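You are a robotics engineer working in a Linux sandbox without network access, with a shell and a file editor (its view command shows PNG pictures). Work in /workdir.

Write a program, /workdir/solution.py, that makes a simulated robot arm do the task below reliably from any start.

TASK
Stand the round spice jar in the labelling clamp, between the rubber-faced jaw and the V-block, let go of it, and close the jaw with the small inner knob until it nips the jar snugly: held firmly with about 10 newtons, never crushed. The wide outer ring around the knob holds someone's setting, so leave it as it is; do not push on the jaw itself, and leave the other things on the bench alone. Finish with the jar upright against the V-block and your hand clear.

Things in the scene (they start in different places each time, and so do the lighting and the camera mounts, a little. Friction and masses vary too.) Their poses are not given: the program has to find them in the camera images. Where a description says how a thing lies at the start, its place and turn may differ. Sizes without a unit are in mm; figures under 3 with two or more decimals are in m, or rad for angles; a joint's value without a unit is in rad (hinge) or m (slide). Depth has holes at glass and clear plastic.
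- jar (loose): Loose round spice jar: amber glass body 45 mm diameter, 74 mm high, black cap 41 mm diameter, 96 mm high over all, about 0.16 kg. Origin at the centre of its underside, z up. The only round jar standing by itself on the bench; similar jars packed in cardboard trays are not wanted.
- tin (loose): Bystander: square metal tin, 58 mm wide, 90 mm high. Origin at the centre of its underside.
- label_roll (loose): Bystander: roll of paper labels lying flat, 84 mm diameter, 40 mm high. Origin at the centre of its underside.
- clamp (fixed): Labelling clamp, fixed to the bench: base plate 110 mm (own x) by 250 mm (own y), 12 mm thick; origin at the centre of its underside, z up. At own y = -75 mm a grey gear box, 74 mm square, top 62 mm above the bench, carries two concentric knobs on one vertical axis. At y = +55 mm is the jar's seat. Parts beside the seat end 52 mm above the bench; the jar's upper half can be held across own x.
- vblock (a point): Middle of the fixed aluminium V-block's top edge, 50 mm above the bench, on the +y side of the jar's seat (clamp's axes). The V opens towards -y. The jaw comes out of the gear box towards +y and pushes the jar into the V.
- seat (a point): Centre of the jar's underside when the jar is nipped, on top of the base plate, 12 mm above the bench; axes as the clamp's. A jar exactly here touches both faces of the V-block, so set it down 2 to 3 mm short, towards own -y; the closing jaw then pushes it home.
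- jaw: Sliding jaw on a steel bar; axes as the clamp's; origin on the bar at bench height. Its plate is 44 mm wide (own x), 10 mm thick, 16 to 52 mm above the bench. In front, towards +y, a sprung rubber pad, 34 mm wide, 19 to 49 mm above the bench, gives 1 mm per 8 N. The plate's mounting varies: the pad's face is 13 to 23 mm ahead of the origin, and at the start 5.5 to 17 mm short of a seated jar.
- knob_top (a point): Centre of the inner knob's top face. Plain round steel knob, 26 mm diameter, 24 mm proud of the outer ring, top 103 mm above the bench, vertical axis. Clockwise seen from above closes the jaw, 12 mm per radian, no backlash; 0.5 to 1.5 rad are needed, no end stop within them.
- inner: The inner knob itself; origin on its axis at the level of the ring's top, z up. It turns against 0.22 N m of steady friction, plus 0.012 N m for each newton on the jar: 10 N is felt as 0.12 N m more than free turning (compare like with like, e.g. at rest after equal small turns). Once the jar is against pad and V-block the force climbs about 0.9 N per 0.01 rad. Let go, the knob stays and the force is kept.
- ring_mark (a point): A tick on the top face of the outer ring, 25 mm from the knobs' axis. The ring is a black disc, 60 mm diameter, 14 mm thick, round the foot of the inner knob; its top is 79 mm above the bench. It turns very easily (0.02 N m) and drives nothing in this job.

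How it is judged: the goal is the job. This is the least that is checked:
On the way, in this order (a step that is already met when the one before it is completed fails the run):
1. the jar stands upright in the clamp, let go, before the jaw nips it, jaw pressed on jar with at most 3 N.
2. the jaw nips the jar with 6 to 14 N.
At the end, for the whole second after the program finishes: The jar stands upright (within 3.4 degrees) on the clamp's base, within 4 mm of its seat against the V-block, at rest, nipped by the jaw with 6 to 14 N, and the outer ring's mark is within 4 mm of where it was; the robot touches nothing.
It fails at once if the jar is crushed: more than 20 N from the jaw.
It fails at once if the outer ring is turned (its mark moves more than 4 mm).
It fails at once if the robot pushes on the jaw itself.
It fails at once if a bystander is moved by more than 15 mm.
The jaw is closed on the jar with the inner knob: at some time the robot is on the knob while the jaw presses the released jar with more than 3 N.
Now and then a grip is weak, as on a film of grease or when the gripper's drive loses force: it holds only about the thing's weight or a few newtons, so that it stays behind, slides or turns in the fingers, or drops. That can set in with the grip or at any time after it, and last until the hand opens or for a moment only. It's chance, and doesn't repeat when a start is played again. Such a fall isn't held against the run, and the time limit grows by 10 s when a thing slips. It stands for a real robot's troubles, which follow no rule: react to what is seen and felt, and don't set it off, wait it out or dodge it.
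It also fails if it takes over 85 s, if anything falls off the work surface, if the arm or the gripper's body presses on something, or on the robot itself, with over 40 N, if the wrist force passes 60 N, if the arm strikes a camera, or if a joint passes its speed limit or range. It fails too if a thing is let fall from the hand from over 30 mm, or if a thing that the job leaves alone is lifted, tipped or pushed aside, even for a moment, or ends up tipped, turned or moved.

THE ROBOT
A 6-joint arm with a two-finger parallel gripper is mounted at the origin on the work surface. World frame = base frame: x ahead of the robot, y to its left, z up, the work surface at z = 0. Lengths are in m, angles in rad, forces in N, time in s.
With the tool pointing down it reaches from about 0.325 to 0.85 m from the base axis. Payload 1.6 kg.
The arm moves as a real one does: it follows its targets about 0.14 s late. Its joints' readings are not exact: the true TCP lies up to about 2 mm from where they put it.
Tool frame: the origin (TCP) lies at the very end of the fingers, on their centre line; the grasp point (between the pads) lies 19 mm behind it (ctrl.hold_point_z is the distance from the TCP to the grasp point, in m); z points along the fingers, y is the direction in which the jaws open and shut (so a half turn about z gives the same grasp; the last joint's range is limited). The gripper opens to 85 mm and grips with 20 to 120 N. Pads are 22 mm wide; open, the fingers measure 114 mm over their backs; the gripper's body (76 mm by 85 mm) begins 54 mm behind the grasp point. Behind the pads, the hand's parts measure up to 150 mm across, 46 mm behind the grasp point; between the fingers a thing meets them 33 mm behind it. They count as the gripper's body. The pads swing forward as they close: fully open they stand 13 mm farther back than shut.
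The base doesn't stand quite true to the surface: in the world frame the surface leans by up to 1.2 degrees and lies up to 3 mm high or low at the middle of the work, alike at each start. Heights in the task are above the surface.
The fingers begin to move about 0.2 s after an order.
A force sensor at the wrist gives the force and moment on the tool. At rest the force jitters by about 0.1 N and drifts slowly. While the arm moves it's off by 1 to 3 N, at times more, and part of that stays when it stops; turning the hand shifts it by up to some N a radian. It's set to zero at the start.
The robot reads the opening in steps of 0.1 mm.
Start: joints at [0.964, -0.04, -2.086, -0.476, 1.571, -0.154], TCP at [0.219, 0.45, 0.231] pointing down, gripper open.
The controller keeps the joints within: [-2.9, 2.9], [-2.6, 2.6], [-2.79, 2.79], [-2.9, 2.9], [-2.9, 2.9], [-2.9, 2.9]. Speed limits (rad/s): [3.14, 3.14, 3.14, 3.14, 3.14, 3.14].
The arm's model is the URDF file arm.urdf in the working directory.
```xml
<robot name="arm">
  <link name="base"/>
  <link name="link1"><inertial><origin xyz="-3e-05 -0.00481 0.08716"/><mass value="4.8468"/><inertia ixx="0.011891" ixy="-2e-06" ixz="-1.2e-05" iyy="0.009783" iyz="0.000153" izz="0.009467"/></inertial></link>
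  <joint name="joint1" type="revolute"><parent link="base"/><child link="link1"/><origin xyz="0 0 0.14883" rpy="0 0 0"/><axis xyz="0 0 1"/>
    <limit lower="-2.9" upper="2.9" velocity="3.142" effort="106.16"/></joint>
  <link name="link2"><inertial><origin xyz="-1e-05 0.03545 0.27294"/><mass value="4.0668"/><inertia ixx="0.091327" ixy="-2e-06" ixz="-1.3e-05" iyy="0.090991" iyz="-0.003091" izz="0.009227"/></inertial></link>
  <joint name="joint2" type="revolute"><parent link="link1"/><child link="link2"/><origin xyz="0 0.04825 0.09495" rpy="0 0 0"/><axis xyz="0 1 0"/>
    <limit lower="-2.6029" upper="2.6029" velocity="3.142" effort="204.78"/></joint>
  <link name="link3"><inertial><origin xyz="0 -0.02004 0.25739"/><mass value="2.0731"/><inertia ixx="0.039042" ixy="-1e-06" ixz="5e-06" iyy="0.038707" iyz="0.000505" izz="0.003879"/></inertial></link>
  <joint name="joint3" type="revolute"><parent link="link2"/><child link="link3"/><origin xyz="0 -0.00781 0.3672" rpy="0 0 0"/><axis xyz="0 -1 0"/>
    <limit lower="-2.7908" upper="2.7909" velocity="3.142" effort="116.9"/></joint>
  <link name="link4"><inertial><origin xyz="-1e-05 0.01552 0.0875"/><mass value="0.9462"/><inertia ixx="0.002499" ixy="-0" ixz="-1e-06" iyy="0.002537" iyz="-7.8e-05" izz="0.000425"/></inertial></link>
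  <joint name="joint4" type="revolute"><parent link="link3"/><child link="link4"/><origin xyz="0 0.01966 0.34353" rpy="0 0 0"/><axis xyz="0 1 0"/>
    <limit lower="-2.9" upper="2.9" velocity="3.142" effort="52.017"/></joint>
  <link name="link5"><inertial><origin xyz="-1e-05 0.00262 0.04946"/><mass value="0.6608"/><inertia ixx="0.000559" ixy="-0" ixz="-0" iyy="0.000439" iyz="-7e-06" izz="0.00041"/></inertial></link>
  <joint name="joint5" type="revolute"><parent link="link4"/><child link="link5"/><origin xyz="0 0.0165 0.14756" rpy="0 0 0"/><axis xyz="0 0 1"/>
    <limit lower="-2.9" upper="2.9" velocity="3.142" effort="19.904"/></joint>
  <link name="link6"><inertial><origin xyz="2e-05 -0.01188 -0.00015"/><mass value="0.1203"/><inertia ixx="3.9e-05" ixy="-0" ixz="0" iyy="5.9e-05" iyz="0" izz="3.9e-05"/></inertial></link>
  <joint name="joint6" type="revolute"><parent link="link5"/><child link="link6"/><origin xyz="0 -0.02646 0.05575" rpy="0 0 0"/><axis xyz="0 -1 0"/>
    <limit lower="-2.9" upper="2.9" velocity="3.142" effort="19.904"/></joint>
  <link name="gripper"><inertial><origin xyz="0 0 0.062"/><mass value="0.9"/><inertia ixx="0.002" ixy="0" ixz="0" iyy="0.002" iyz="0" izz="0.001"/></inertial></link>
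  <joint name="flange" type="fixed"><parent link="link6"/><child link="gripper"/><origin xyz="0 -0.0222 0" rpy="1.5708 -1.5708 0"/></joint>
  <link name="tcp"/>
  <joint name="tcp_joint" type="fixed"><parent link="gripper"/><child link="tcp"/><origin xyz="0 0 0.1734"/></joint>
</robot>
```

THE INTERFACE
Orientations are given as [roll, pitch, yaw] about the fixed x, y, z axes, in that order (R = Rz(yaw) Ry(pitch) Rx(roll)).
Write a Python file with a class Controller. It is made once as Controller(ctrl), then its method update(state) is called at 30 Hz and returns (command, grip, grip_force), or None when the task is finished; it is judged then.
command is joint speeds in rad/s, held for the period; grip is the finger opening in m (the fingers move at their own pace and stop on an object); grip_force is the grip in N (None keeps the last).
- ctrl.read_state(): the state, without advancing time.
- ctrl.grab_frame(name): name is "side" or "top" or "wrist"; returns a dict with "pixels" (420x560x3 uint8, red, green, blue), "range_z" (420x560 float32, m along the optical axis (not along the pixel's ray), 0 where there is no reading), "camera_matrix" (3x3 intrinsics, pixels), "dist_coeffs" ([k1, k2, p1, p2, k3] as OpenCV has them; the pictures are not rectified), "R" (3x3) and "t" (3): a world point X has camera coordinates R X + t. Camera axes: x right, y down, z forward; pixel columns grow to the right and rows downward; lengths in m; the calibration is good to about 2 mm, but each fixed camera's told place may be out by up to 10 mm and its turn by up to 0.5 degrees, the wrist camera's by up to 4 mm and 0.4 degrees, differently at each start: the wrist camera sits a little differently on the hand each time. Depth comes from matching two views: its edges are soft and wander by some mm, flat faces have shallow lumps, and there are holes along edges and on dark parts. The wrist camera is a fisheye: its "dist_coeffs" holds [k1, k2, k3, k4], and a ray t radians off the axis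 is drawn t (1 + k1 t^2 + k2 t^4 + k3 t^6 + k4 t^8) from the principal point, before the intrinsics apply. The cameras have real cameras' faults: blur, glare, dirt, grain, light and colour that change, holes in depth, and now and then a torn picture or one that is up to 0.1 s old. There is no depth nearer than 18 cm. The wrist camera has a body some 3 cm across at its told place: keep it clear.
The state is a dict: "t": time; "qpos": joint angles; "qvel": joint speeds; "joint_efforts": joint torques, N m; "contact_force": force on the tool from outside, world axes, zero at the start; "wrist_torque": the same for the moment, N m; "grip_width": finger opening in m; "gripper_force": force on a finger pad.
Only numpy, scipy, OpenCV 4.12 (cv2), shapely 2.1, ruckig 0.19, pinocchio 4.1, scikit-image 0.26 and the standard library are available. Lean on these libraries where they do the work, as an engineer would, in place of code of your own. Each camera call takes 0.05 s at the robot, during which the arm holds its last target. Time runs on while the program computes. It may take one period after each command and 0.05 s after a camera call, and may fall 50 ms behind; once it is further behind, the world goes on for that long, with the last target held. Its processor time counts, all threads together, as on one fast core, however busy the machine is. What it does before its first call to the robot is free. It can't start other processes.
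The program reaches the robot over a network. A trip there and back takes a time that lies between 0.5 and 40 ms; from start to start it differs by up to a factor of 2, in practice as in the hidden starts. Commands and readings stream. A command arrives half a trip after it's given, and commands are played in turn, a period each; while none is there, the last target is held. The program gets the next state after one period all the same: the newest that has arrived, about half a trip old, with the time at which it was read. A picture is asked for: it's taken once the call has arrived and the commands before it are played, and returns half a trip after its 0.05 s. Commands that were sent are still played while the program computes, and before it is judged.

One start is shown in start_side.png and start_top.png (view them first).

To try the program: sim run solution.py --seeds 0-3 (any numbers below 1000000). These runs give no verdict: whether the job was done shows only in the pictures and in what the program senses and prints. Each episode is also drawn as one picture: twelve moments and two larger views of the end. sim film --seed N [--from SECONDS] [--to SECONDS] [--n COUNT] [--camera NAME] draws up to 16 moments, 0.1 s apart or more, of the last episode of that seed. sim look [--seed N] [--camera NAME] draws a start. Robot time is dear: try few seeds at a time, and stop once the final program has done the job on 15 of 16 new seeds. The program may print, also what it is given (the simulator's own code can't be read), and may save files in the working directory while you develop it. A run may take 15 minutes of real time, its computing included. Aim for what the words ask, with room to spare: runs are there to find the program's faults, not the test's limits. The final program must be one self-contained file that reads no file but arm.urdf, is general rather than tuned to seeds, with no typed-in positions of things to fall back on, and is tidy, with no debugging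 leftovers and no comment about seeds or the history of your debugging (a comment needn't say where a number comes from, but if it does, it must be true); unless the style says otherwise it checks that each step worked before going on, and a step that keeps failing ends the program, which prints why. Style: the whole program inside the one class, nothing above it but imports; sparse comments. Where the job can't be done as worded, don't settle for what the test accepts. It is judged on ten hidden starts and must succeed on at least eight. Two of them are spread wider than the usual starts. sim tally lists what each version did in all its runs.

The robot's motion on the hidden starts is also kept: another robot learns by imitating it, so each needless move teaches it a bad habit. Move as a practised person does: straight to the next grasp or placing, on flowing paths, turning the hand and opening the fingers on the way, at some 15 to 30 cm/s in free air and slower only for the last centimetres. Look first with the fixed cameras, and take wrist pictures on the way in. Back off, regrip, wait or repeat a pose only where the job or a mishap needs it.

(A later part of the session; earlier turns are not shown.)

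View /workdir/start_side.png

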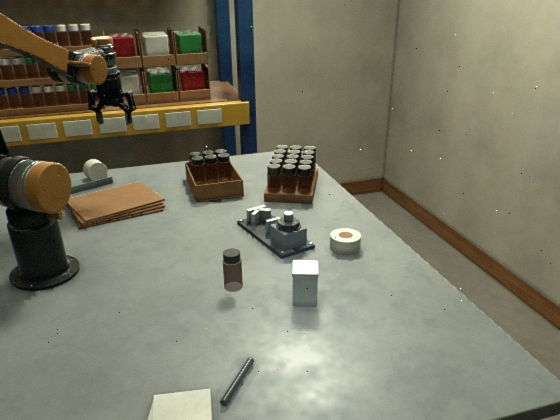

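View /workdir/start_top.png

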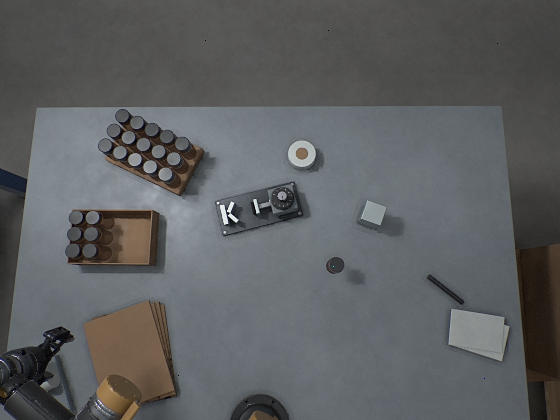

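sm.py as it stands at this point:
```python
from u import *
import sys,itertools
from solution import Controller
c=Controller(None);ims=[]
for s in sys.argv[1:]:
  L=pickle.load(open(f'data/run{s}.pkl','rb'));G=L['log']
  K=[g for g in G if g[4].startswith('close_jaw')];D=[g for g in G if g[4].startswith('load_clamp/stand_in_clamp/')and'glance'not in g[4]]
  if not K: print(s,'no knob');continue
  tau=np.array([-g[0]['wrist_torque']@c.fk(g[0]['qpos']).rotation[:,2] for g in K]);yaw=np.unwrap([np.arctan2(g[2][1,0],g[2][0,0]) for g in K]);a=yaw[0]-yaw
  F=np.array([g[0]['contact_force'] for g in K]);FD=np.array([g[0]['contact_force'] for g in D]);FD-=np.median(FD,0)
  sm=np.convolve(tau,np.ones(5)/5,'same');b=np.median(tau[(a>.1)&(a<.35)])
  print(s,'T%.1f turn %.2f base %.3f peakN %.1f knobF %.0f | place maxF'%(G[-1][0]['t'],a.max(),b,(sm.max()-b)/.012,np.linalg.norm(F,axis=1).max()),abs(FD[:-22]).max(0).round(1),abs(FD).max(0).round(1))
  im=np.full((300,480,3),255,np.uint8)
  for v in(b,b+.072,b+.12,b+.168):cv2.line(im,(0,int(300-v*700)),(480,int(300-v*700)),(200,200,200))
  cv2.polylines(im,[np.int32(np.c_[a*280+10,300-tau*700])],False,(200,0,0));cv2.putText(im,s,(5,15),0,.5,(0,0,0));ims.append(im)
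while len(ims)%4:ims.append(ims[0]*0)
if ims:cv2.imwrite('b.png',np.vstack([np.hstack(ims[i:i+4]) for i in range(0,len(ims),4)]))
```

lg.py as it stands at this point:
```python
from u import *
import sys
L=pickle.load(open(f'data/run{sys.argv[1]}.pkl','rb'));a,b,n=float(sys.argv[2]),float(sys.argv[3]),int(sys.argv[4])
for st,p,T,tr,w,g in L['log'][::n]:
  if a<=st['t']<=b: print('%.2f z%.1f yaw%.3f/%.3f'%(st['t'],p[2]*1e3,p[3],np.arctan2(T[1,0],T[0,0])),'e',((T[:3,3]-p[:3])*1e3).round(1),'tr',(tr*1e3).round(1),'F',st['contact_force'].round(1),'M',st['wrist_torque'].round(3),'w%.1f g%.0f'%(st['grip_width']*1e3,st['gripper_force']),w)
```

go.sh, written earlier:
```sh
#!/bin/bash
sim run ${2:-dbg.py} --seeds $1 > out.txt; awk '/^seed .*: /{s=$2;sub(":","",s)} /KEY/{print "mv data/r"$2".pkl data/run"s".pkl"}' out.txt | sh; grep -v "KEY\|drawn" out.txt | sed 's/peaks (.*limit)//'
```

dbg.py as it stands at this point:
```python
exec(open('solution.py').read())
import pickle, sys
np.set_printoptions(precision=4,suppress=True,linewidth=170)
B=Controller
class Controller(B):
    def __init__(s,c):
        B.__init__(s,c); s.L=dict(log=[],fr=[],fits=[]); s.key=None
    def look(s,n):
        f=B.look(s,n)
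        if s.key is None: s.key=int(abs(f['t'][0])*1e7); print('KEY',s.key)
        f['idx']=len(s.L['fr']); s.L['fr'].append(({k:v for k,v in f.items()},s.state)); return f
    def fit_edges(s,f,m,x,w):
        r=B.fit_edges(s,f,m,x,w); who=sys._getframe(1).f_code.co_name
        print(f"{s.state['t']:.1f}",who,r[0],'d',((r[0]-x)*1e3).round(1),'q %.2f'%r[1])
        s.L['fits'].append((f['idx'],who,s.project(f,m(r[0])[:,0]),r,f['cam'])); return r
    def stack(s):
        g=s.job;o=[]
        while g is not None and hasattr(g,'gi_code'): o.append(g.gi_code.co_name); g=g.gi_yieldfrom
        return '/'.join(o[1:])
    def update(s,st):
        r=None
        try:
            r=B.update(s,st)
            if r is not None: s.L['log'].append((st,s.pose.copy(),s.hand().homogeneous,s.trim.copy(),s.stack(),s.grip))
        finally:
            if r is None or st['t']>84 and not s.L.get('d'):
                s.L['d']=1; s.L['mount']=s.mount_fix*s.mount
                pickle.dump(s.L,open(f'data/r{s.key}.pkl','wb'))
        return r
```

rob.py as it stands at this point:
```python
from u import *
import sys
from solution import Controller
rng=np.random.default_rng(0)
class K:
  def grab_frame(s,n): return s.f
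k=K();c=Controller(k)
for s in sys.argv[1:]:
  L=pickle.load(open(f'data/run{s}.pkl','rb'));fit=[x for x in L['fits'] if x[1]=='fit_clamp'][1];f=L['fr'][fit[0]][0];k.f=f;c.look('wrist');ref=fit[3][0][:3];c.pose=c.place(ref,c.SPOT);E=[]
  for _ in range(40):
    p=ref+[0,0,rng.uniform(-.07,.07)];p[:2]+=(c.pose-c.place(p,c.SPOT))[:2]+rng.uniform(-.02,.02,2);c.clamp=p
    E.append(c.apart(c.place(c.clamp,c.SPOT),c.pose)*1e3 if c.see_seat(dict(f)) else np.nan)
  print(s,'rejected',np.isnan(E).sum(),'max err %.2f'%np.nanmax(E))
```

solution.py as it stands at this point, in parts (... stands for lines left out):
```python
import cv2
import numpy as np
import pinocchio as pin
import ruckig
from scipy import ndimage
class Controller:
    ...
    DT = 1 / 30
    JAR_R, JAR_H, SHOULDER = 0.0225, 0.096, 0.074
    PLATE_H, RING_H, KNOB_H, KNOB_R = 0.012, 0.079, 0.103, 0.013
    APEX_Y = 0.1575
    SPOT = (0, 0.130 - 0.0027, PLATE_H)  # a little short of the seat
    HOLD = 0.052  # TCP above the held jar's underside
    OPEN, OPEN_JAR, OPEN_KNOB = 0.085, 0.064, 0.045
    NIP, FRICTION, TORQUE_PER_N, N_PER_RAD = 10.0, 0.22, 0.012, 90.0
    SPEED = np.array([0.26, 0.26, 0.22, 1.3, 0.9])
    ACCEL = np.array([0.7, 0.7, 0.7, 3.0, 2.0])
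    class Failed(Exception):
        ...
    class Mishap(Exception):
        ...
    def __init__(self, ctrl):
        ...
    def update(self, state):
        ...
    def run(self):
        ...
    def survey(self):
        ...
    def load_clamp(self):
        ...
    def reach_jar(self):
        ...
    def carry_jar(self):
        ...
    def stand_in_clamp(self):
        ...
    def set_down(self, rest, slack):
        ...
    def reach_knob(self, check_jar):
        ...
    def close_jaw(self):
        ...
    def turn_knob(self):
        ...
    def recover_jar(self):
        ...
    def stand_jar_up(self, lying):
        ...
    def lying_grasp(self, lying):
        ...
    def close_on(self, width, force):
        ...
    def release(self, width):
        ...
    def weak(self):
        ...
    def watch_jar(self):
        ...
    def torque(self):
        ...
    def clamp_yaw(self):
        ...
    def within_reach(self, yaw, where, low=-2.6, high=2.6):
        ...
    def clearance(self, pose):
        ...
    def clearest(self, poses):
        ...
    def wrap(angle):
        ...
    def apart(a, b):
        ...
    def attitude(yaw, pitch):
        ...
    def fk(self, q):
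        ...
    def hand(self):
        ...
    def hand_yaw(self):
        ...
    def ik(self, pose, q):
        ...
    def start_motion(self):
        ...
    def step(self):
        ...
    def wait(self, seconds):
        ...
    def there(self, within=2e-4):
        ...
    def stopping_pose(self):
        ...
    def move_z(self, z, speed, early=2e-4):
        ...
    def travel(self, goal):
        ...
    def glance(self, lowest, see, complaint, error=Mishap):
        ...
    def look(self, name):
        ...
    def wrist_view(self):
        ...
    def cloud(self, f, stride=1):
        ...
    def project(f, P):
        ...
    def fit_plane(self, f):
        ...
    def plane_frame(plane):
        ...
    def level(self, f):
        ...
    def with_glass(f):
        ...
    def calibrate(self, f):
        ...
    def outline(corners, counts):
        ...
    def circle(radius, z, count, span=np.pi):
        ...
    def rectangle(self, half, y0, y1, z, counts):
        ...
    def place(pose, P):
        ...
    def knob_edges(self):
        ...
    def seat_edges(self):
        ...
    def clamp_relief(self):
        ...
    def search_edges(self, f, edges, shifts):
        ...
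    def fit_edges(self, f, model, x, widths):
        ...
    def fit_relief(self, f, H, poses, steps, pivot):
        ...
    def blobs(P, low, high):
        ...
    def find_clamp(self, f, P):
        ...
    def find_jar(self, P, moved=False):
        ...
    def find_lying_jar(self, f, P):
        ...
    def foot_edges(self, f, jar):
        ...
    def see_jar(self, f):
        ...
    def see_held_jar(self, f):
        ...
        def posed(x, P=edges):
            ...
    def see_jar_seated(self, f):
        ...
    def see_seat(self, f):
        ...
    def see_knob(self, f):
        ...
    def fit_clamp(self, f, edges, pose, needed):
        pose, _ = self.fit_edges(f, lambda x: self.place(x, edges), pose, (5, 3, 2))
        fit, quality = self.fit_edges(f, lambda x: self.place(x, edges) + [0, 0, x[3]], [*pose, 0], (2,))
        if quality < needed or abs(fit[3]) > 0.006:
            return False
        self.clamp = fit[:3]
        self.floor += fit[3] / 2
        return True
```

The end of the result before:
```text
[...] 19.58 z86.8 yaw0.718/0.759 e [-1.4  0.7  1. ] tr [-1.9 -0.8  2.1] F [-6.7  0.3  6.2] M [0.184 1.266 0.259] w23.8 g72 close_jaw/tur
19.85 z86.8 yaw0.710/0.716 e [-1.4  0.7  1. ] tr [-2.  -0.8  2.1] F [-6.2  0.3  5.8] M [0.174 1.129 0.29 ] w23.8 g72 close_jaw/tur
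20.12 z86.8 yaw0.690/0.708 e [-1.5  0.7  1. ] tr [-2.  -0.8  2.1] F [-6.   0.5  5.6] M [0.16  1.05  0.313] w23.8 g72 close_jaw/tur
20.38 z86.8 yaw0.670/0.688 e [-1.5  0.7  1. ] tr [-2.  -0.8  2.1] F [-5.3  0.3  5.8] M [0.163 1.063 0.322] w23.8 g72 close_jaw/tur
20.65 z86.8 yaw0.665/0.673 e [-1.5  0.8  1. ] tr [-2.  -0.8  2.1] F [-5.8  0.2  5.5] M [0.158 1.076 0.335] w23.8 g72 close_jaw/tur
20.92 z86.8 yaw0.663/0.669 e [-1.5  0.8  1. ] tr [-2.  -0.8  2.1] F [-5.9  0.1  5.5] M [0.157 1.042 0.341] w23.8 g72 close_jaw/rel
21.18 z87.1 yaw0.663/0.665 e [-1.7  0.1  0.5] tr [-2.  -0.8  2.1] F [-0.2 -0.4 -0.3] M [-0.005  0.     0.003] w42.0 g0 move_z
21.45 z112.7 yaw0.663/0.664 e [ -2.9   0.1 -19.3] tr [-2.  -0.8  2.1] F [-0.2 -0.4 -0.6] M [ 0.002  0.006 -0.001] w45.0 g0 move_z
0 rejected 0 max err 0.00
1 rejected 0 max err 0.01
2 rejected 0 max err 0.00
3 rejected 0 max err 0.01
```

```bash
cd /workdir; python3 - <<'E'
s=open('solution.py').read()
i=s.index("        pose, _ = self.fit_edges(f, lambda x: self.place(x, edges), pose, (5, 3, 2))")
s=s[:i]+'''        pose, quality = self.fit_edges(f, lambda x: self.place(x, edges), pose, (5, 3, 2))
        if quality > needed:
            self.clamp = pose
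        return quality > needed
'''
open('solution.py','w').write(s)
d=open('dbg.py').read().replace('''        print(f"{s.state''','''        if who!='calibrate' or s.state['t']>1: print(f"{s.state''').replace(",'d',((r[0]-x)*1e3).round(1)","")
open('dbg.py','w').write(d)
E
sed -i "s/=='fit_clamp'\]\[1\]/=='fit_clamp'][0]/" rob.py
cat > inj.py <<'E'
exec(open('dbg.py').read())
D=Controller
MODES=eval(open('modes.txt').read())
class Controller(D):
    n=0;done=False
    def update(s,st):
        m=MODES.get(s.key,'');w=s.stack();st=dict(st);ov=None
        if 'carry_jar' in w and 'close_on' not in w or (s.n and m!='knob'): s.n+=1 if m!='knob' else 0
        if m=='weak' and s.n>22 and not s.done:
            st['gripper_force']=4.; s.done=s.grip>.05
        if m.startswith('drop'):
            k=int(m[4:])
            if k<=s.n<k+8: ov=.05
            if k<=s.n<k+18: st['gripper_force']=30.
        if m.startswith('slide'):
            if 14<=s.n<14+int(m[5:]): ov=.0455
            if 14<=s.n<30: st['gripper_force']=30.
        if m=='knob' and 'turn_knob' in w and not s.done and s.nip>4: s.n=1
        if m=='knob' and s.n and not s.done:
            ov=.0265; st['gripper_force']=70.
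            if s.grip>.03: s.done=True; ov=None
        r=D.update(s,st)
        return r if r is None or ov is None else (r[0],ov,r[2])
E
echo "{742095:'weak',469338:'drop16',225408:'knob',812503:'slide2',1343419:'drop28'}" > modes.txt; ./go.sh 0,1,2,3,7 inj.py; python3 sm.py 0 1 2 3 7; grep drawn out.txt
```

```text
seed 0: ran (26.06 s, 0.08 s of it while the program computed)
  : {'wrist_N': 11.84, 'joint_speed': 0.23}
  printed:
    4.1 calibrate [0.0001 0.     0.0001] q 0.97
    4.1 see_jar [-0.001  -0.0022] q 1.00
    The jar is slipping: setting it down
    Gripping the jar again
    11.9 fit_clamp [ 0.4519  0.0639 -0.4267] q 0.93
    11.9 see_held_jar [-0.0004] q 0.88
    16.4 fit_clamp [ 0.451   0.0635 -0.4233] q 0.69
    16.4 see_jar_seated [0.0006 0.0023] q 0.82
    Jar nipped with about 9.6 N after 1.16 rad
seed 1: ran (28.02 s, 0.07 s of it while the program computed)
  : {'wrist_N': 14.97, 'joint_speed': 0.28}
  printed:
    4.1 calibrate [-0.     -0.      0.0002] q 1.00
    4.1 see_jar [ 0.0016 -0.0035] q 1.00
    Mishap: the jar slipped out of the fingers
    9.3 calibrate [ 0. -0. -0.] q 1.00
    9.3 see_jar [ 0.0008 -0.0026] q 1.00
    13.3 fit_clamp [ 0.6913 -0.0325  0.4088] q 0.80
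    13.3 see_held_jar [0.0003] q 0.88
    17.8 fit_clamp [ 0.6912 -0.0334  0.4019] q 0.54
    17.8 see_jar_seated [-0.0017  0.001 ] q 0.88
    Jar nipped with about 9.7 N after 1.29 rad
seed 2: ran (24.37 s, 0.07 s of it while the program computed)
  : {'wrist_N': 12.85, 'joint_speed': 0.21}
  printed:
    4.0 calibrate [ 0.     -0.0001 -0.    ] q 1.00
    4.0 see_jar [-0.0012 -0.0019] q 1.00
    8.3 fit_clamp [ 0.4929  0.0157 -0.3627] q 0.92
    8.3 see_held_jar [-0.0002] q 0.88
    12.8 fit_clamp [ 0.4925  0.0153 -0.3607] q 0.65
    12.8 see_jar_seated [0.0005 0.001 ] q 0.86
    The knob is slipping: gripping it again
    Jar nipped with about 9.6 N after 1.33 rad
seed 3: ran (26.67 s)
  : {'wrist_N': 32.58, 'joint_speed': 0.26}
  printed:
    3.9 calibrate [ 0.     -0.      0.0001] q 1.00
    3.9 see_jar [ 0.0003 -0.0019] q 1.00
    The jar is slipping: setting it down
    Gripping the jar again
    12.2 fit_clamp [0.5261 0.0665 0.0838] q 0.90
    12.2 see_held_jar [-0.001] q 0.91
    16.8 fit_clamp [0.5251 0.0665 0.0838] q 0.62
    16.8 see_jar_seated [-0.0003  0.0014] q 0.85
    Jar nipped with about 9.7 N after 1.20 rad
seed 7: ran (17.51 s)
  : {'wrist_N': 3.28, 'joint_speed': 0.41}
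  printed:
    4.5 calibrate [-0.      0.0001  0.0006] q 0.91
    4.5 see_jar [-0.0004 -0.0024] q 1.00
    The jar is slipping: setting it down
    Mishap: the jar slipped out of the fingers
    The jar has fallen over: standing it up
    Giving up: there is no room to stand the fallen jar up
5 run
0 T24.7 turn 1.16 base 0.222 peakN 9.7 knobF 12 | place maxF [0.8 0.9 0.9] [ 1.4  0.9 11.2]
1 T26.7 turn 1.30 base 0.220 peakN 10.2 knobF 15 | place maxF [0.5 0.7 1. ] [1.6 0.7 9.5]
2 T23.0 turn 1.33 base 0.221 peakN 9.9 knobF 13 | place maxF [0.7 0.9 0.9] [1.3 0.9 5.1]
3 T25.3 turn 1.20 base 0.240 peakN 9.5 knobF 12 | place maxF [1.  0.7 1.2] [ 2.2  0.7 11.5]
7 no knob
seed 0 drawn, picture: /workdir/pics/film_25_0.png
seed 1 drawn, picture: /workdir/pics/film_25_1.png
seed 2 drawn, picture: /workdir/pics/film_25_2.png
seed 3 drawn, picture: /workdir/pics/film_25_3.png
seed 7 drawn, picture: /workdir/pics/film_25_7.png
```

View /workdir/pics/film_25_7.png

```bash
cd /workdir; python3 lg.py 3 5.9 9.5 2 | cut -c1-170; python3 lg.py 3 15 19.5 6 | cut -c1-170
```

View /workdir/b.png

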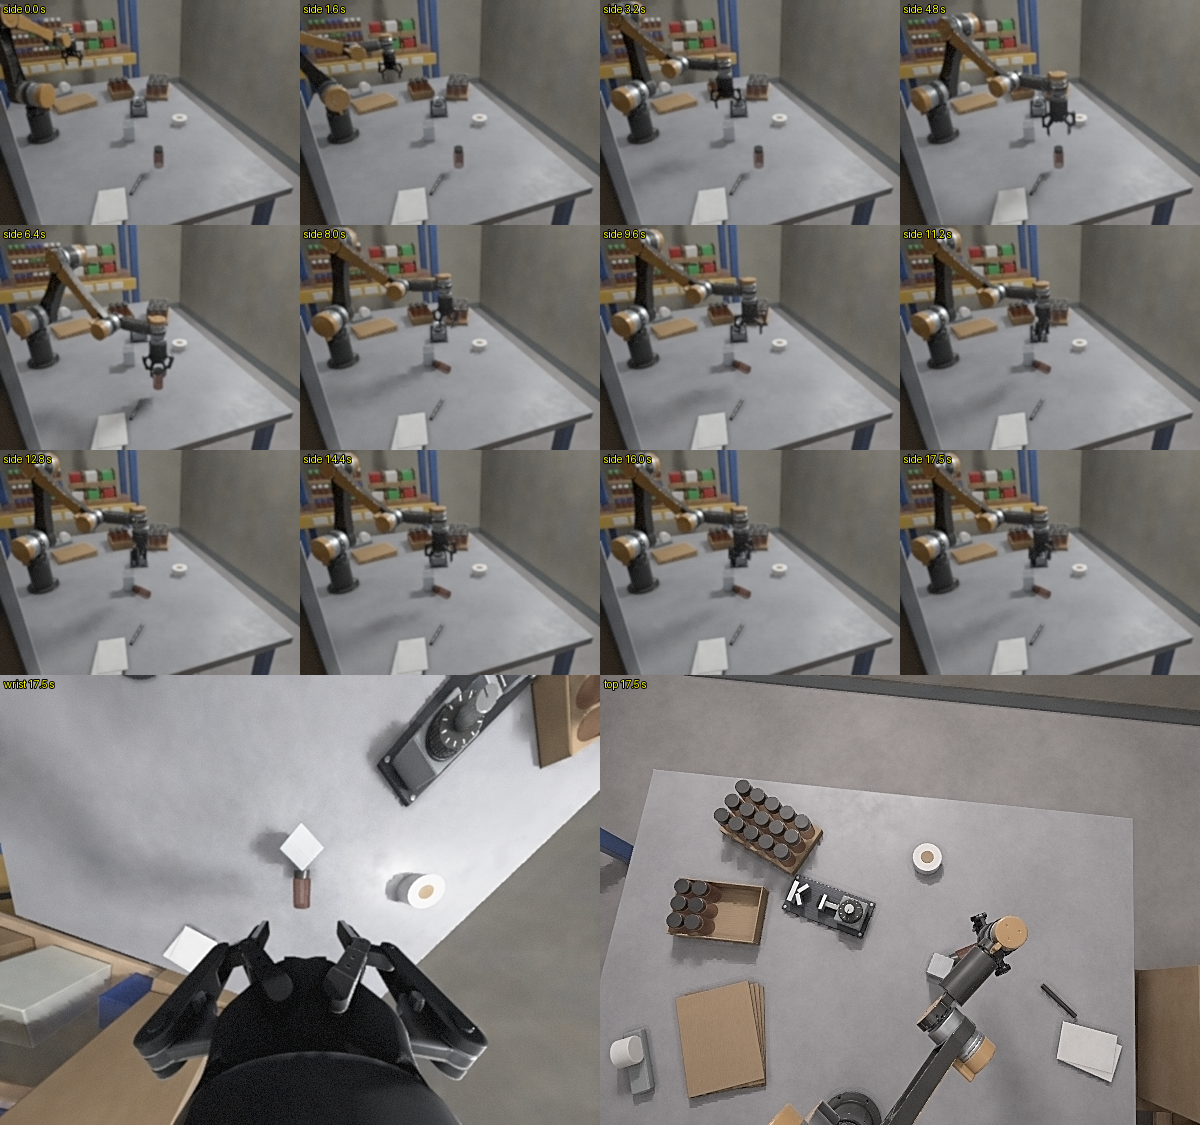

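```text
5.94 z133.0 yaw1.644/1.645 e [ -0.8  -4.6 -38. ] tr [-1.5 -1.2  0. ] F [ 0.5  0.8 -1.7] M [-0.    -0.017 -0.001] w43.9 g30 load_clamp/carry_jar
6.01 z147.2 yaw1.644/1.645 e [  0.1 -10.8 -37.9] tr [-1.5 -1.2  0. ] F [-1.  -0.6 -2.5] M [-0.028 -0.029 -0.001] w43.9 g30 load_clamp/carry_jar
6.08 z159.7 yaw1.644/1.644 e [  0.4 -18.4 -35.8] tr [-1.5 -1.2  0. ] F [-0.1 -1.3 -0.2] M [-0.036  0.    -0.002] w45.3 g30 load_clamp/carry_jar
6.14 z169.1 yaw1.644/1.644 e [  0.8 -26.  -30.9] tr [-1.5 -1.2  0. ] F [-0.4 -1.9 -0.7] M [-0.043  0.004  0.   ] w42.0 g30 load_clamp/carry_jar
6.21 z175.8 yaw1.644/1.644 e [  1.5 -33.8 -24.1] tr [-1.5 -1.2  0. ] F [-0.5 -1.7 -0.2] M [-0.05  -0.016  0.001] w39.7 g30 load_clamp/carry_jar
6.28 z180.9 yaw1.644/1.644 e [  2.4 -40.1 -17.6] tr [-1.5 -1.2  0. ] F [-0.2 -0.2 -1.1] M [-0.059 -0.008  0.001] w39.7 g30 load_clamp/carry_jar
6.34 z186.3 yaw1.644/1.644 e [  2.5 -43.3 -14.8] tr [-1.5 -1.2  0. ] F [-0.6 -0.4 -1.6] M [-0.038 -0.003  0.003] w39.7 g30 load_clamp/carry_jar
6.41 z192.7 yaw1.644/1.644 e [  2.5 -44.7 -15. ] tr [-1.5 -1.2  0. ] F [ 1.2  0.8 -2.1] M [-0.011 -0.     0.005] w39.7 g31 load_clamp/carry_jar
6.47 z198.8 yaw1.644/1.644 e [  2.2 -45.1 -15.3] tr [-1.5 -1.2  0. ] F [-0.3 -0.9 -1.5] M [ 0.003 -0.002 -0.002] w39.7 g31 load_clamp/carry_jar/set_down
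6.54 z203.0 yaw1.644/1.645 e [  1.6 -44.5 -13.4] tr [-1.5 -1.2  0. ] F [-0.8 -0.1 -2.1] M [ 0.009  0.006 -0.002] w39.7 g31 load_clamp/carry_jar/set_down
6.61 z204.1 yaw1.644/1.645 e [  1.5 -41.5  -8.6] tr [-1.5 -1.2  0. ] F [ 0.4  0.2 -0.1] M [0.007 0.009 0.005] w39.7 g31 load_clamp/carry_jar/set_down
6.67 z202.2 yaw1.644/1.645 e [  1.7 -35.3  -2. ] tr [-1.5 -1.2  0. ] F [-0.1  1.1 -0.9] M [ 0.041 -0.006 -0.   ] w39.7 g31 load_clamp/carry_jar/set_down
6.74 z197.1 yaw1.644/1.648 e [  2.  -27.4   5.3] tr [-1.5 -1.2  0. ] F [ 0.6  2.4 -0.8] M [ 0.201 -0.006  0.005] w39.7 g31 load_clamp/carry_jar/set_down
6.81 z189.9 yaw1.644/1.648 e [  1.4 -20.   11.6] tr [-1.5 -1.2  0. ] F [ 0.1  1.  -1. ] M [0.092 0.01  0.002] w39.7 g31 load_clamp/carry_jar/set_down
6.88 z181.9 yaw1.644/1.647 e [  1.1 -12.6  16.1] tr [-1.5 -1.2  0. ] F [-0.4  0.6 -2.2] M [0.073 0.001 0.002] w39.7 g31 load_clamp/carry_jar/set_down
6.94 z173.9 yaw1.644/1.647 e [ 0.7 -6.8 19.3] tr [-1.5 -1.2  0. ] F [-0.2  0.8 -1. ] M [ 0.066 -0.001  0.003] w39.7 g31 load_clamp/carry_jar/set_down
7.01 z165.9 yaw1.644/1.647 e [-0.1 -3.3 20.4] tr [-1.5 -1.2  0. ] F [ 0.6  0.2 -1.6] M [0.052 0.012 0.004] w39.7 g31 load_clamp/carry_jar/set_down
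7.08 z157.9 yaw1.644/1.647 e [-0.6 -1.7 20.7] tr [-1.5 -1.2  0. ] F [ 0.  -0.3 -1.2] M [0.033 0.01  0.001] w39.7 g31 load_clamp/carry_jar/set_down
7.14 z149.9 yaw1.644/1.646 e [-0.9 -1.1 20.9] tr [-1.4 -1.   0. ] F [ 0.5  0.2 -2.6] M [ 0.023  0.004 -0.   ] w39.7 g31 load_clamp/carry_jar/set_down
7.21 z141.9 yaw1.644/1.646 e [-0.9 -1.  20.9] tr [-1.2 -0.8  0. ] F [ 0.   0.5 -1.6] M [ 0.024 -0.    -0.002] w39.7 g31 load_clamp/carry_jar/set_down
7.28 z133.9 yaw1.644/1.645 e [-1.  -1.4 20.9] tr [-1.  -0.5  0. ] F [-0.3  0.1 -1.9] M [ 0.022  0.005 -0.004] w39.7 g31 load_clamp/carry_jar/set_down
7.34 z125.9 yaw1.644/1.644 e [-1.1 -2.3 20.9] tr [-0.8 -0.1  0. ] F [-0.4 -1.1 -1.1] M [-0.06   0.02   0.003] w39.7 g31 load_clamp/carry_jar/set_down
7.41 z117.9 yaw1.644/1.644 e [-0.9 -2.1 21. ] tr [-0.6  0.3  0. ] F [-0.   0.1 -2.1] M [ 0.005 -0.002  0.002] w39.7 g31 load_clamp/carry_jar/set_down
7.47 z109.9 yaw1.644/1.643 e [-0.7 -1.8 21. ] tr [-0.4  0.7  0. ] F [ 0.5  0.3 -1.3] M [0.009 0.002 0.   ] w39.7 g31 load_clamp/carry_jar/set_down
7.54 z101.9 yaw1.644/1.643 e [-0.5 -1.2 21. ] tr [-0.3  1.   0. ] F [ 0.5 -0.3 -1.6] M [ 0.01  -0.005 -0.003] w39.7 g31 load_clamp/carry_jar/set_down
7.61 z93.9 yaw1.644/1.643 e [-0.2 -0.6 20.9] tr [-0.3  1.1  0. ] F [-0.5  0.  -1.2] M [ 0.012  0.001 -0.003] w39.7 g31 load_clamp/carry_jar/set_down
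7.67 z86.8 yaw1.644/1.644 e [-0.  -0.1 20. ] tr [-0.3  1.2  0. ] F [-0.3 -0.6 -1.2] M [ 0.011 -0.005 -0.009] w39.7 g31 load_clamp/carry_jar/set_down
7.74 z82.1 yaw1.644/1.644 e [ 0.   0.1 16.8] tr [-0.3  1.2  0. ] F [-0.3 -0.5 -1.6] M [ 0.009 -0.001 -0.003] w39.7 g31 load_clamp/carry_jar/set_down
7.81 z80.4 yaw1.644/1.644 e [-0.1  0.2 11.4] tr [-0.3  1.1  0. ] F [-0.7 -1.4 -1.6] M [ 0.003  0.    -0.002] w39.7 g31 load_clamp/carry_jar/set_down
7.88 z80.3 yaw1.644/1.643 e [-0.2  0.4  6.1] tr [-0.3  1.1  0. ] F [-0.2 -0.6 -1.4] M [ 0.007  0.004 -0.003] w39.7 g31 load_clamp/carry_jar/set_down
7.94 z80.3 yaw1.644/1.644 e [-0.1  0.6  3. ] tr [-0.3  1.1  0. ] F [-0.5 -0.1 -1.7] M [0.006 0.001 0.003] w39.7 g31 load_clamp/carry_jar/set_down
8.01 z78.8 yaw1.644/1.644 e [0.1 0.9 3.2] tr [-0.3  1.   0. ] F [-0.2 -0.2 -1.7] M [ 0.01   0.001 -0.002] w39.7 g31 load_clamp/carry_jar/set_down
8.07 z76.3 yaw1.644/1.645 e [0.4 1.  5.2] tr [-0.4  0.8  0. ] F [ 0.1 -0.2 -1.1] M [ 0.009 -0.005  0.003] w39.7 g31 load_clamp/carry_jar/set_down
8.14 z73.6 yaw1.644/1.645 e [0.5 1.1 6.5] tr [-0.5  0.6  0. ] F [-0.3 -0.1 -1. ] M [ 0.008  0.    -0.002] w39.7 g31 load_clamp/carry_jar/set_down
8.21 z71.0 yaw1.644/1.645 e [0.9 0.1 7.7] tr [-0.6  0.4  0. ] F [-3.4 -0.9  9.7] M [ 0.034  0.773 -0.006] w39.7 g32 load_clamp/carry_jar/set_down
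8.28 z69.2 yaw1.644/1.645 e [ 2.6 -0.2  9.4] tr [-0.8  0.4  0. ] F [-5.3  1.6 24.1] M [ 0.158  1.503 -0.03 ] w39.7 g33 load_clamp/carry_jar/set_down
8.34 z69.8 yaw1.644/1.645 e [ 4.4 -0.7  8.8] tr [-0.8  0.4  0. ] F [-5.5  0.8 28.6] M [ 0.125  1.874 -0.053] w39.7 g33 load_clamp/carry_jar/set_down
8.41 z72.6 yaw1.644/1.645 e [ 5.4 -1.   5.8] tr [-0.8  0.4  0. ] F [-2.9  1.1 31.7] M [ 0.165  1.236 -0.019] w39.7 g34 load_clamp/carry_jar/set_down
8.47 z76.0 yaw1.644/1.645 e [ 5.5 -1.   2.4] tr [-0.8  0.4  0. ] F [-4.4  0.9 31.4] M [ 0.097  1.524 -0.03 ] w39.7 g34 load_clamp/carry_jar/set_down
8.54 z78.2 yaw1.644/1.645 e [ 4.8 -0.7  0.4] tr [-0.8  0.4  0. ] F [ 2.3 -0.7 17.8] M [-0.103 -0.377  0.021] w39.7 g33 load_clamp/carry_jar/set_down
8.61 z78.7 yaw1.644/1.645 e [ 3.1  0.  -0.1] tr [-0.8  0.4  0. ] F [ 1.7 -0.5  9.7] M [-0.098 -0.349 -0.001] w39.7 g32 load_clamp/carry_jar/release
8.68 z78.7 yaw1.644/1.645 e [ 1.8  0.6 -0.1] tr [-0.8  0.4  0. ] F [ 0.7 -0.3  3.5] M [-0.037 -0.182 -0.003] w39.7 g31 load_clamp/carry_jar/release
8.74 z78.7 yaw1.644/1.643 e [ 1.   0.9 -0.1] tr [-0.8  0.4  0. ] F [0.5 0.2 2. ] M [ 0.037 -0.214 -0.009] w39.7 g31 load_clamp/carry_jar/release
8.81 z78.7 yaw1.644/1.643 e [ 0.2  1.1 -0.4] tr [-0.8  0.4  0. ] F [-0.3 -0.4 -0.4] M [0.003 0.016 0.001] w43.2 g0 load_clamp/carry_jar/release
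8.88 z78.7 yaw1.644/1.644 e [-0.3  1.3 -0.7] tr [-0.8  0.4  0. ] F [-0.3 -0.2 -0.4] M [ 0.006  0.01  -0.001] w52.9 g0 load_clamp/carry_jar/release
8.94 z78.4 yaw1.644/1.645 e [-0.3  1.3 -0.1] tr [-0.8  0.4  0. ] F [-0.1  0.1 -0.2] M [0.006 0.001 0.004] w62.6 g0 load_clamp/carry_jar/move_z
9.01 z76.5 yaw1.644/1.645 e [-0.3  1.3  2. ] tr [-0.7  0.2  0. ] F [-0.1  0.  -0.4] M [ 0.01  -0.001 -0.001] w63.9 g0 load_clamp/carry_jar/move_z
9.07 z72.2 yaw1.644/1.645 e [-0.3  1.3  6.3] tr [-0.7 -0.1  0. ] F [ 0.1  0.2 -0.3] M [ 0.004 -0.004 -0.001] w63.9 g0 load_clamp/carry_jar/move_z
9.14 z66.9 yaw1.644/1.646 e [ 0.2  1.2 11. ] tr [-0.7 -0.3  0. ] F [ 0.1 -0.2  0.2] M [ 0.013 -0.002 -0.001] w63.9 g0 load_clamp/carry_jar/move_z
9.21 z61.6 yaw1.644/1.646 e [ 0.4  0.9 13.3] tr [-0.7 -0.5  0. ] F [-0.3  0.   0.5] M [0.007 0.002 0.001] w63.9 g0 load_clamp/carry_jar/move_z
9.28 z56.3 yaw1.644/1.646 e [ 0.2  0.7 13.9] tr [-0.8 -0.7  0. ] F [-0.7 -0.5 -0.4] M [0.008 0.006 0.004] w63.9 g0 load_clamp/carry_jar/move_z
9.34 z51.8 yaw1.644/1.646 e [ 0.   0.4 13. ] tr [-0.8 -0.8  0. ] F [-0.7 -0.3  0. ] M [-0.002  0.001  0.002] w63.9 g0 load_clamp/carry_jar/move_z
9.41 z49.7 yaw1.644/1.645 e [-0.1  0.2  9.9] tr [-0.8 -0.8  0. ] F [-0.5 -0.1 -0.3] M [ 0.003 -0.002 -0.003] w63.9 g0 load_clamp/carry_jar/move_z
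9.47 z49.3 yaw1.644/1.645 e [-0.3  0.   5.6] tr [-0.8 -0.8  0. ] F [-0.4 -0.6 -0.4] M [ 0.004 -0.    -0.005] w63.9 g0 load_clamp/carry_jar/close_on
15.06 z62.5 yaw1.655/1.656 e [0.6 0.3 0. ] tr [-0.3 -0.8  0. ] F [0.6 0.1 4.7] M [ 0.032 -0.151  0.013] w43.9 g30 load_clamp/stand_in_clamp/release
15.26 z64.8 yaw1.655/1.656 e [-0.3  0.1 -2.7] tr [-0.3 -0.8  0. ] F [-0.3 -0.1 -0.4] M [ 0.006  0.002 -0.004] w63.9 g0 load_clamp/reach_knob/move_z
15.46 z88.4 yaw1.655/1.656 e [ -1.5  -0.3 -20.6] tr [-0.3 -0.8  0. ] F [-0.4 -0.3 -1.3] M [-0.002  0.009 -0.001] w63.9 g0 load_clamp/reach_knob/move_z
15.66 z122.6 yaw1.655/1.656 e [ -0.7  -0.1 -27.5] tr [-0.3 -0.8  0. ] F [1.1 0.  0.2] M [ 0.007 -0.001  0.002] w63.9 g0 load_clamp/reach_knob/travel
15.86 z134.9 yaw1.655/1.658 e [-2.4 14.1 -9.7] tr [-0.3 -0.8  0. ] F [-0.6 -0.1 -0.4] M [-0.003 -0.006  0.005] w63.9 g0 load_clamp/reach_knob/travel
16.06 z135.0 yaw1.655/1.658 e [-1.3 35.3  0.7] tr [-0.3 -0.8  0. ] F [-1.3  0.5 -0.9] M [ 0.052 -0.005  0.001] w63.9 g0 load_clamp/reach_knob/travel
16.26 z135.0 yaw1.655/1.656 e [-1.6 38.   0.5] tr [-0.3 -0.8  0. ] F [0.3 0.2 0.9] M [0.018 0.004 0.003] w63.9 g0 load_clamp/reach_knob/travel
16.46 z135.0 yaw1.655/1.653 e [-1.4 16.6  0.6] tr [-0.3 -0.8  0. ] F [-0.6 -1.  -0.2] M [-0.037  0.006  0.004] w63.9 g0 load_clamp/reach_knob/travel
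16.66 z132.9 yaw1.655/1.654 e [-0.3  1.2  2.9] tr [-0.3 -0.8  0. ] F [-0.3 -0.4 -0.2] M [-0.02   0.003 -0.003] w63.9 g0 load_clamp/reach_knob/glance/wait
16.91 z127.9 yaw1.655/1.656 e [ 0.8 -0.1  4.8] tr [-0.4 -0.8  0. ] F [-0.2  0.5 -0.3] M [ 0.006  0.006 -0.002] w45.1 g0 load_clamp/reach_knob/move_z
17.11 z114.6 yaw1.655/1.656 e [ 0.5  0.  11.4] tr [-0.4 -0.8  0. ] F [0.5 0.2 0.5] M [ 0.005 -0.     0.002] w45.0 g0 load_clamp/reach_knob/move_z
17.31 z100.6 yaw1.655/1.656 e [ 0.  -0.1 11.9] tr [-0.5 -0.8  0. ] F [ 0.2 -0.1 -0.7] M [ 0.011 -0.002 -0.001] w45.0 g0 load_clamp/reach_knob/move_z
17.51 z86.9 yaw1.655/1.656 e [-0.  -0.1 11.5] tr [-0.5 -0.7  0. ] F [-0.  -0.2 -0.9] M [ 0.002 -0.005 -0.001] w45.0 g0 load_clamp/reach_knob/move_z
17.71 z83.8 yaw1.655/1.656 e [-0.2 -0.1  2.8] tr [-0.5 -0.7  0. ] F [ 0.4  0.3 -0.3] M [ 0.009  0.001 -0.002] w45.0 g0 close_jaw
17.91 z83.8 yaw1.655/1.656 e [ 0.  -0.   0.7] tr [-0.5 -0.7  0. ] F [-0.3  0.1 -0.4] M [ 0.009  0.002 -0.   ] w45.0 g0 close_jaw/close_on
18.11 z83.8 yaw1.655/1.656 e [ 0.1 -0.   0.6] tr [-0.5 -0.7  0. ] F [-0.3 -0.2 -0.3] M [ 0.004 -0.003 -0.005] w41.4 g0 close_jaw/close_on
18.31 z83.8 yaw1.655/1.655 e [0.7 0.  1.1] tr [-0.5 -0.7  0. ] F [3.5 0.  3.2] M [ 0.003 -0.488  0.004] w23.6 g71 close_jaw/close_on
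18.51 z83.8 yaw1.625/1.655 e [0.7 0.  1.1] tr [-0.5 -0.7  0. ] F [ 3.3 -0.   3. ] M [-0.008 -0.447  0.013] w23.6 g71 close_jaw/turn_knob
18.71 z83.8 yaw1.543/1.610 e [0.7 0.  1.1] tr [-0.5 -0.7  0. ] F [5.4 0.4 2.6] M [-0.    -0.912  0.247] w23.6 g71 close_jaw/turn_knob
18.91 z83.8 yaw1.480/1.537 e [0.7 0.1 1.2] tr [-0.5 -0.7  0. ] F [8.1 0.1 2. ] M [-0.007 -1.292  0.263] w23.6 g71 close_jaw/turn_knob
19.11 z83.8 yaw1.415/1.472 e [0.7 0.1 1.2] tr [-0.3 -0.7  0. ] F [ 9.3 -0.1  0.6] M [-0.009 -1.636  0.264] w23.6 g71 close_jaw/turn_knob
19.31 z83.8 yaw1.352/1.408 e [0.7 0.1 1.2] tr [-0.2 -0.7  0. ] F [11.5 -0.5 -0.7] M [-0.016 -1.973  0.266] w23.6 g71 close_jaw/turn_knob
```

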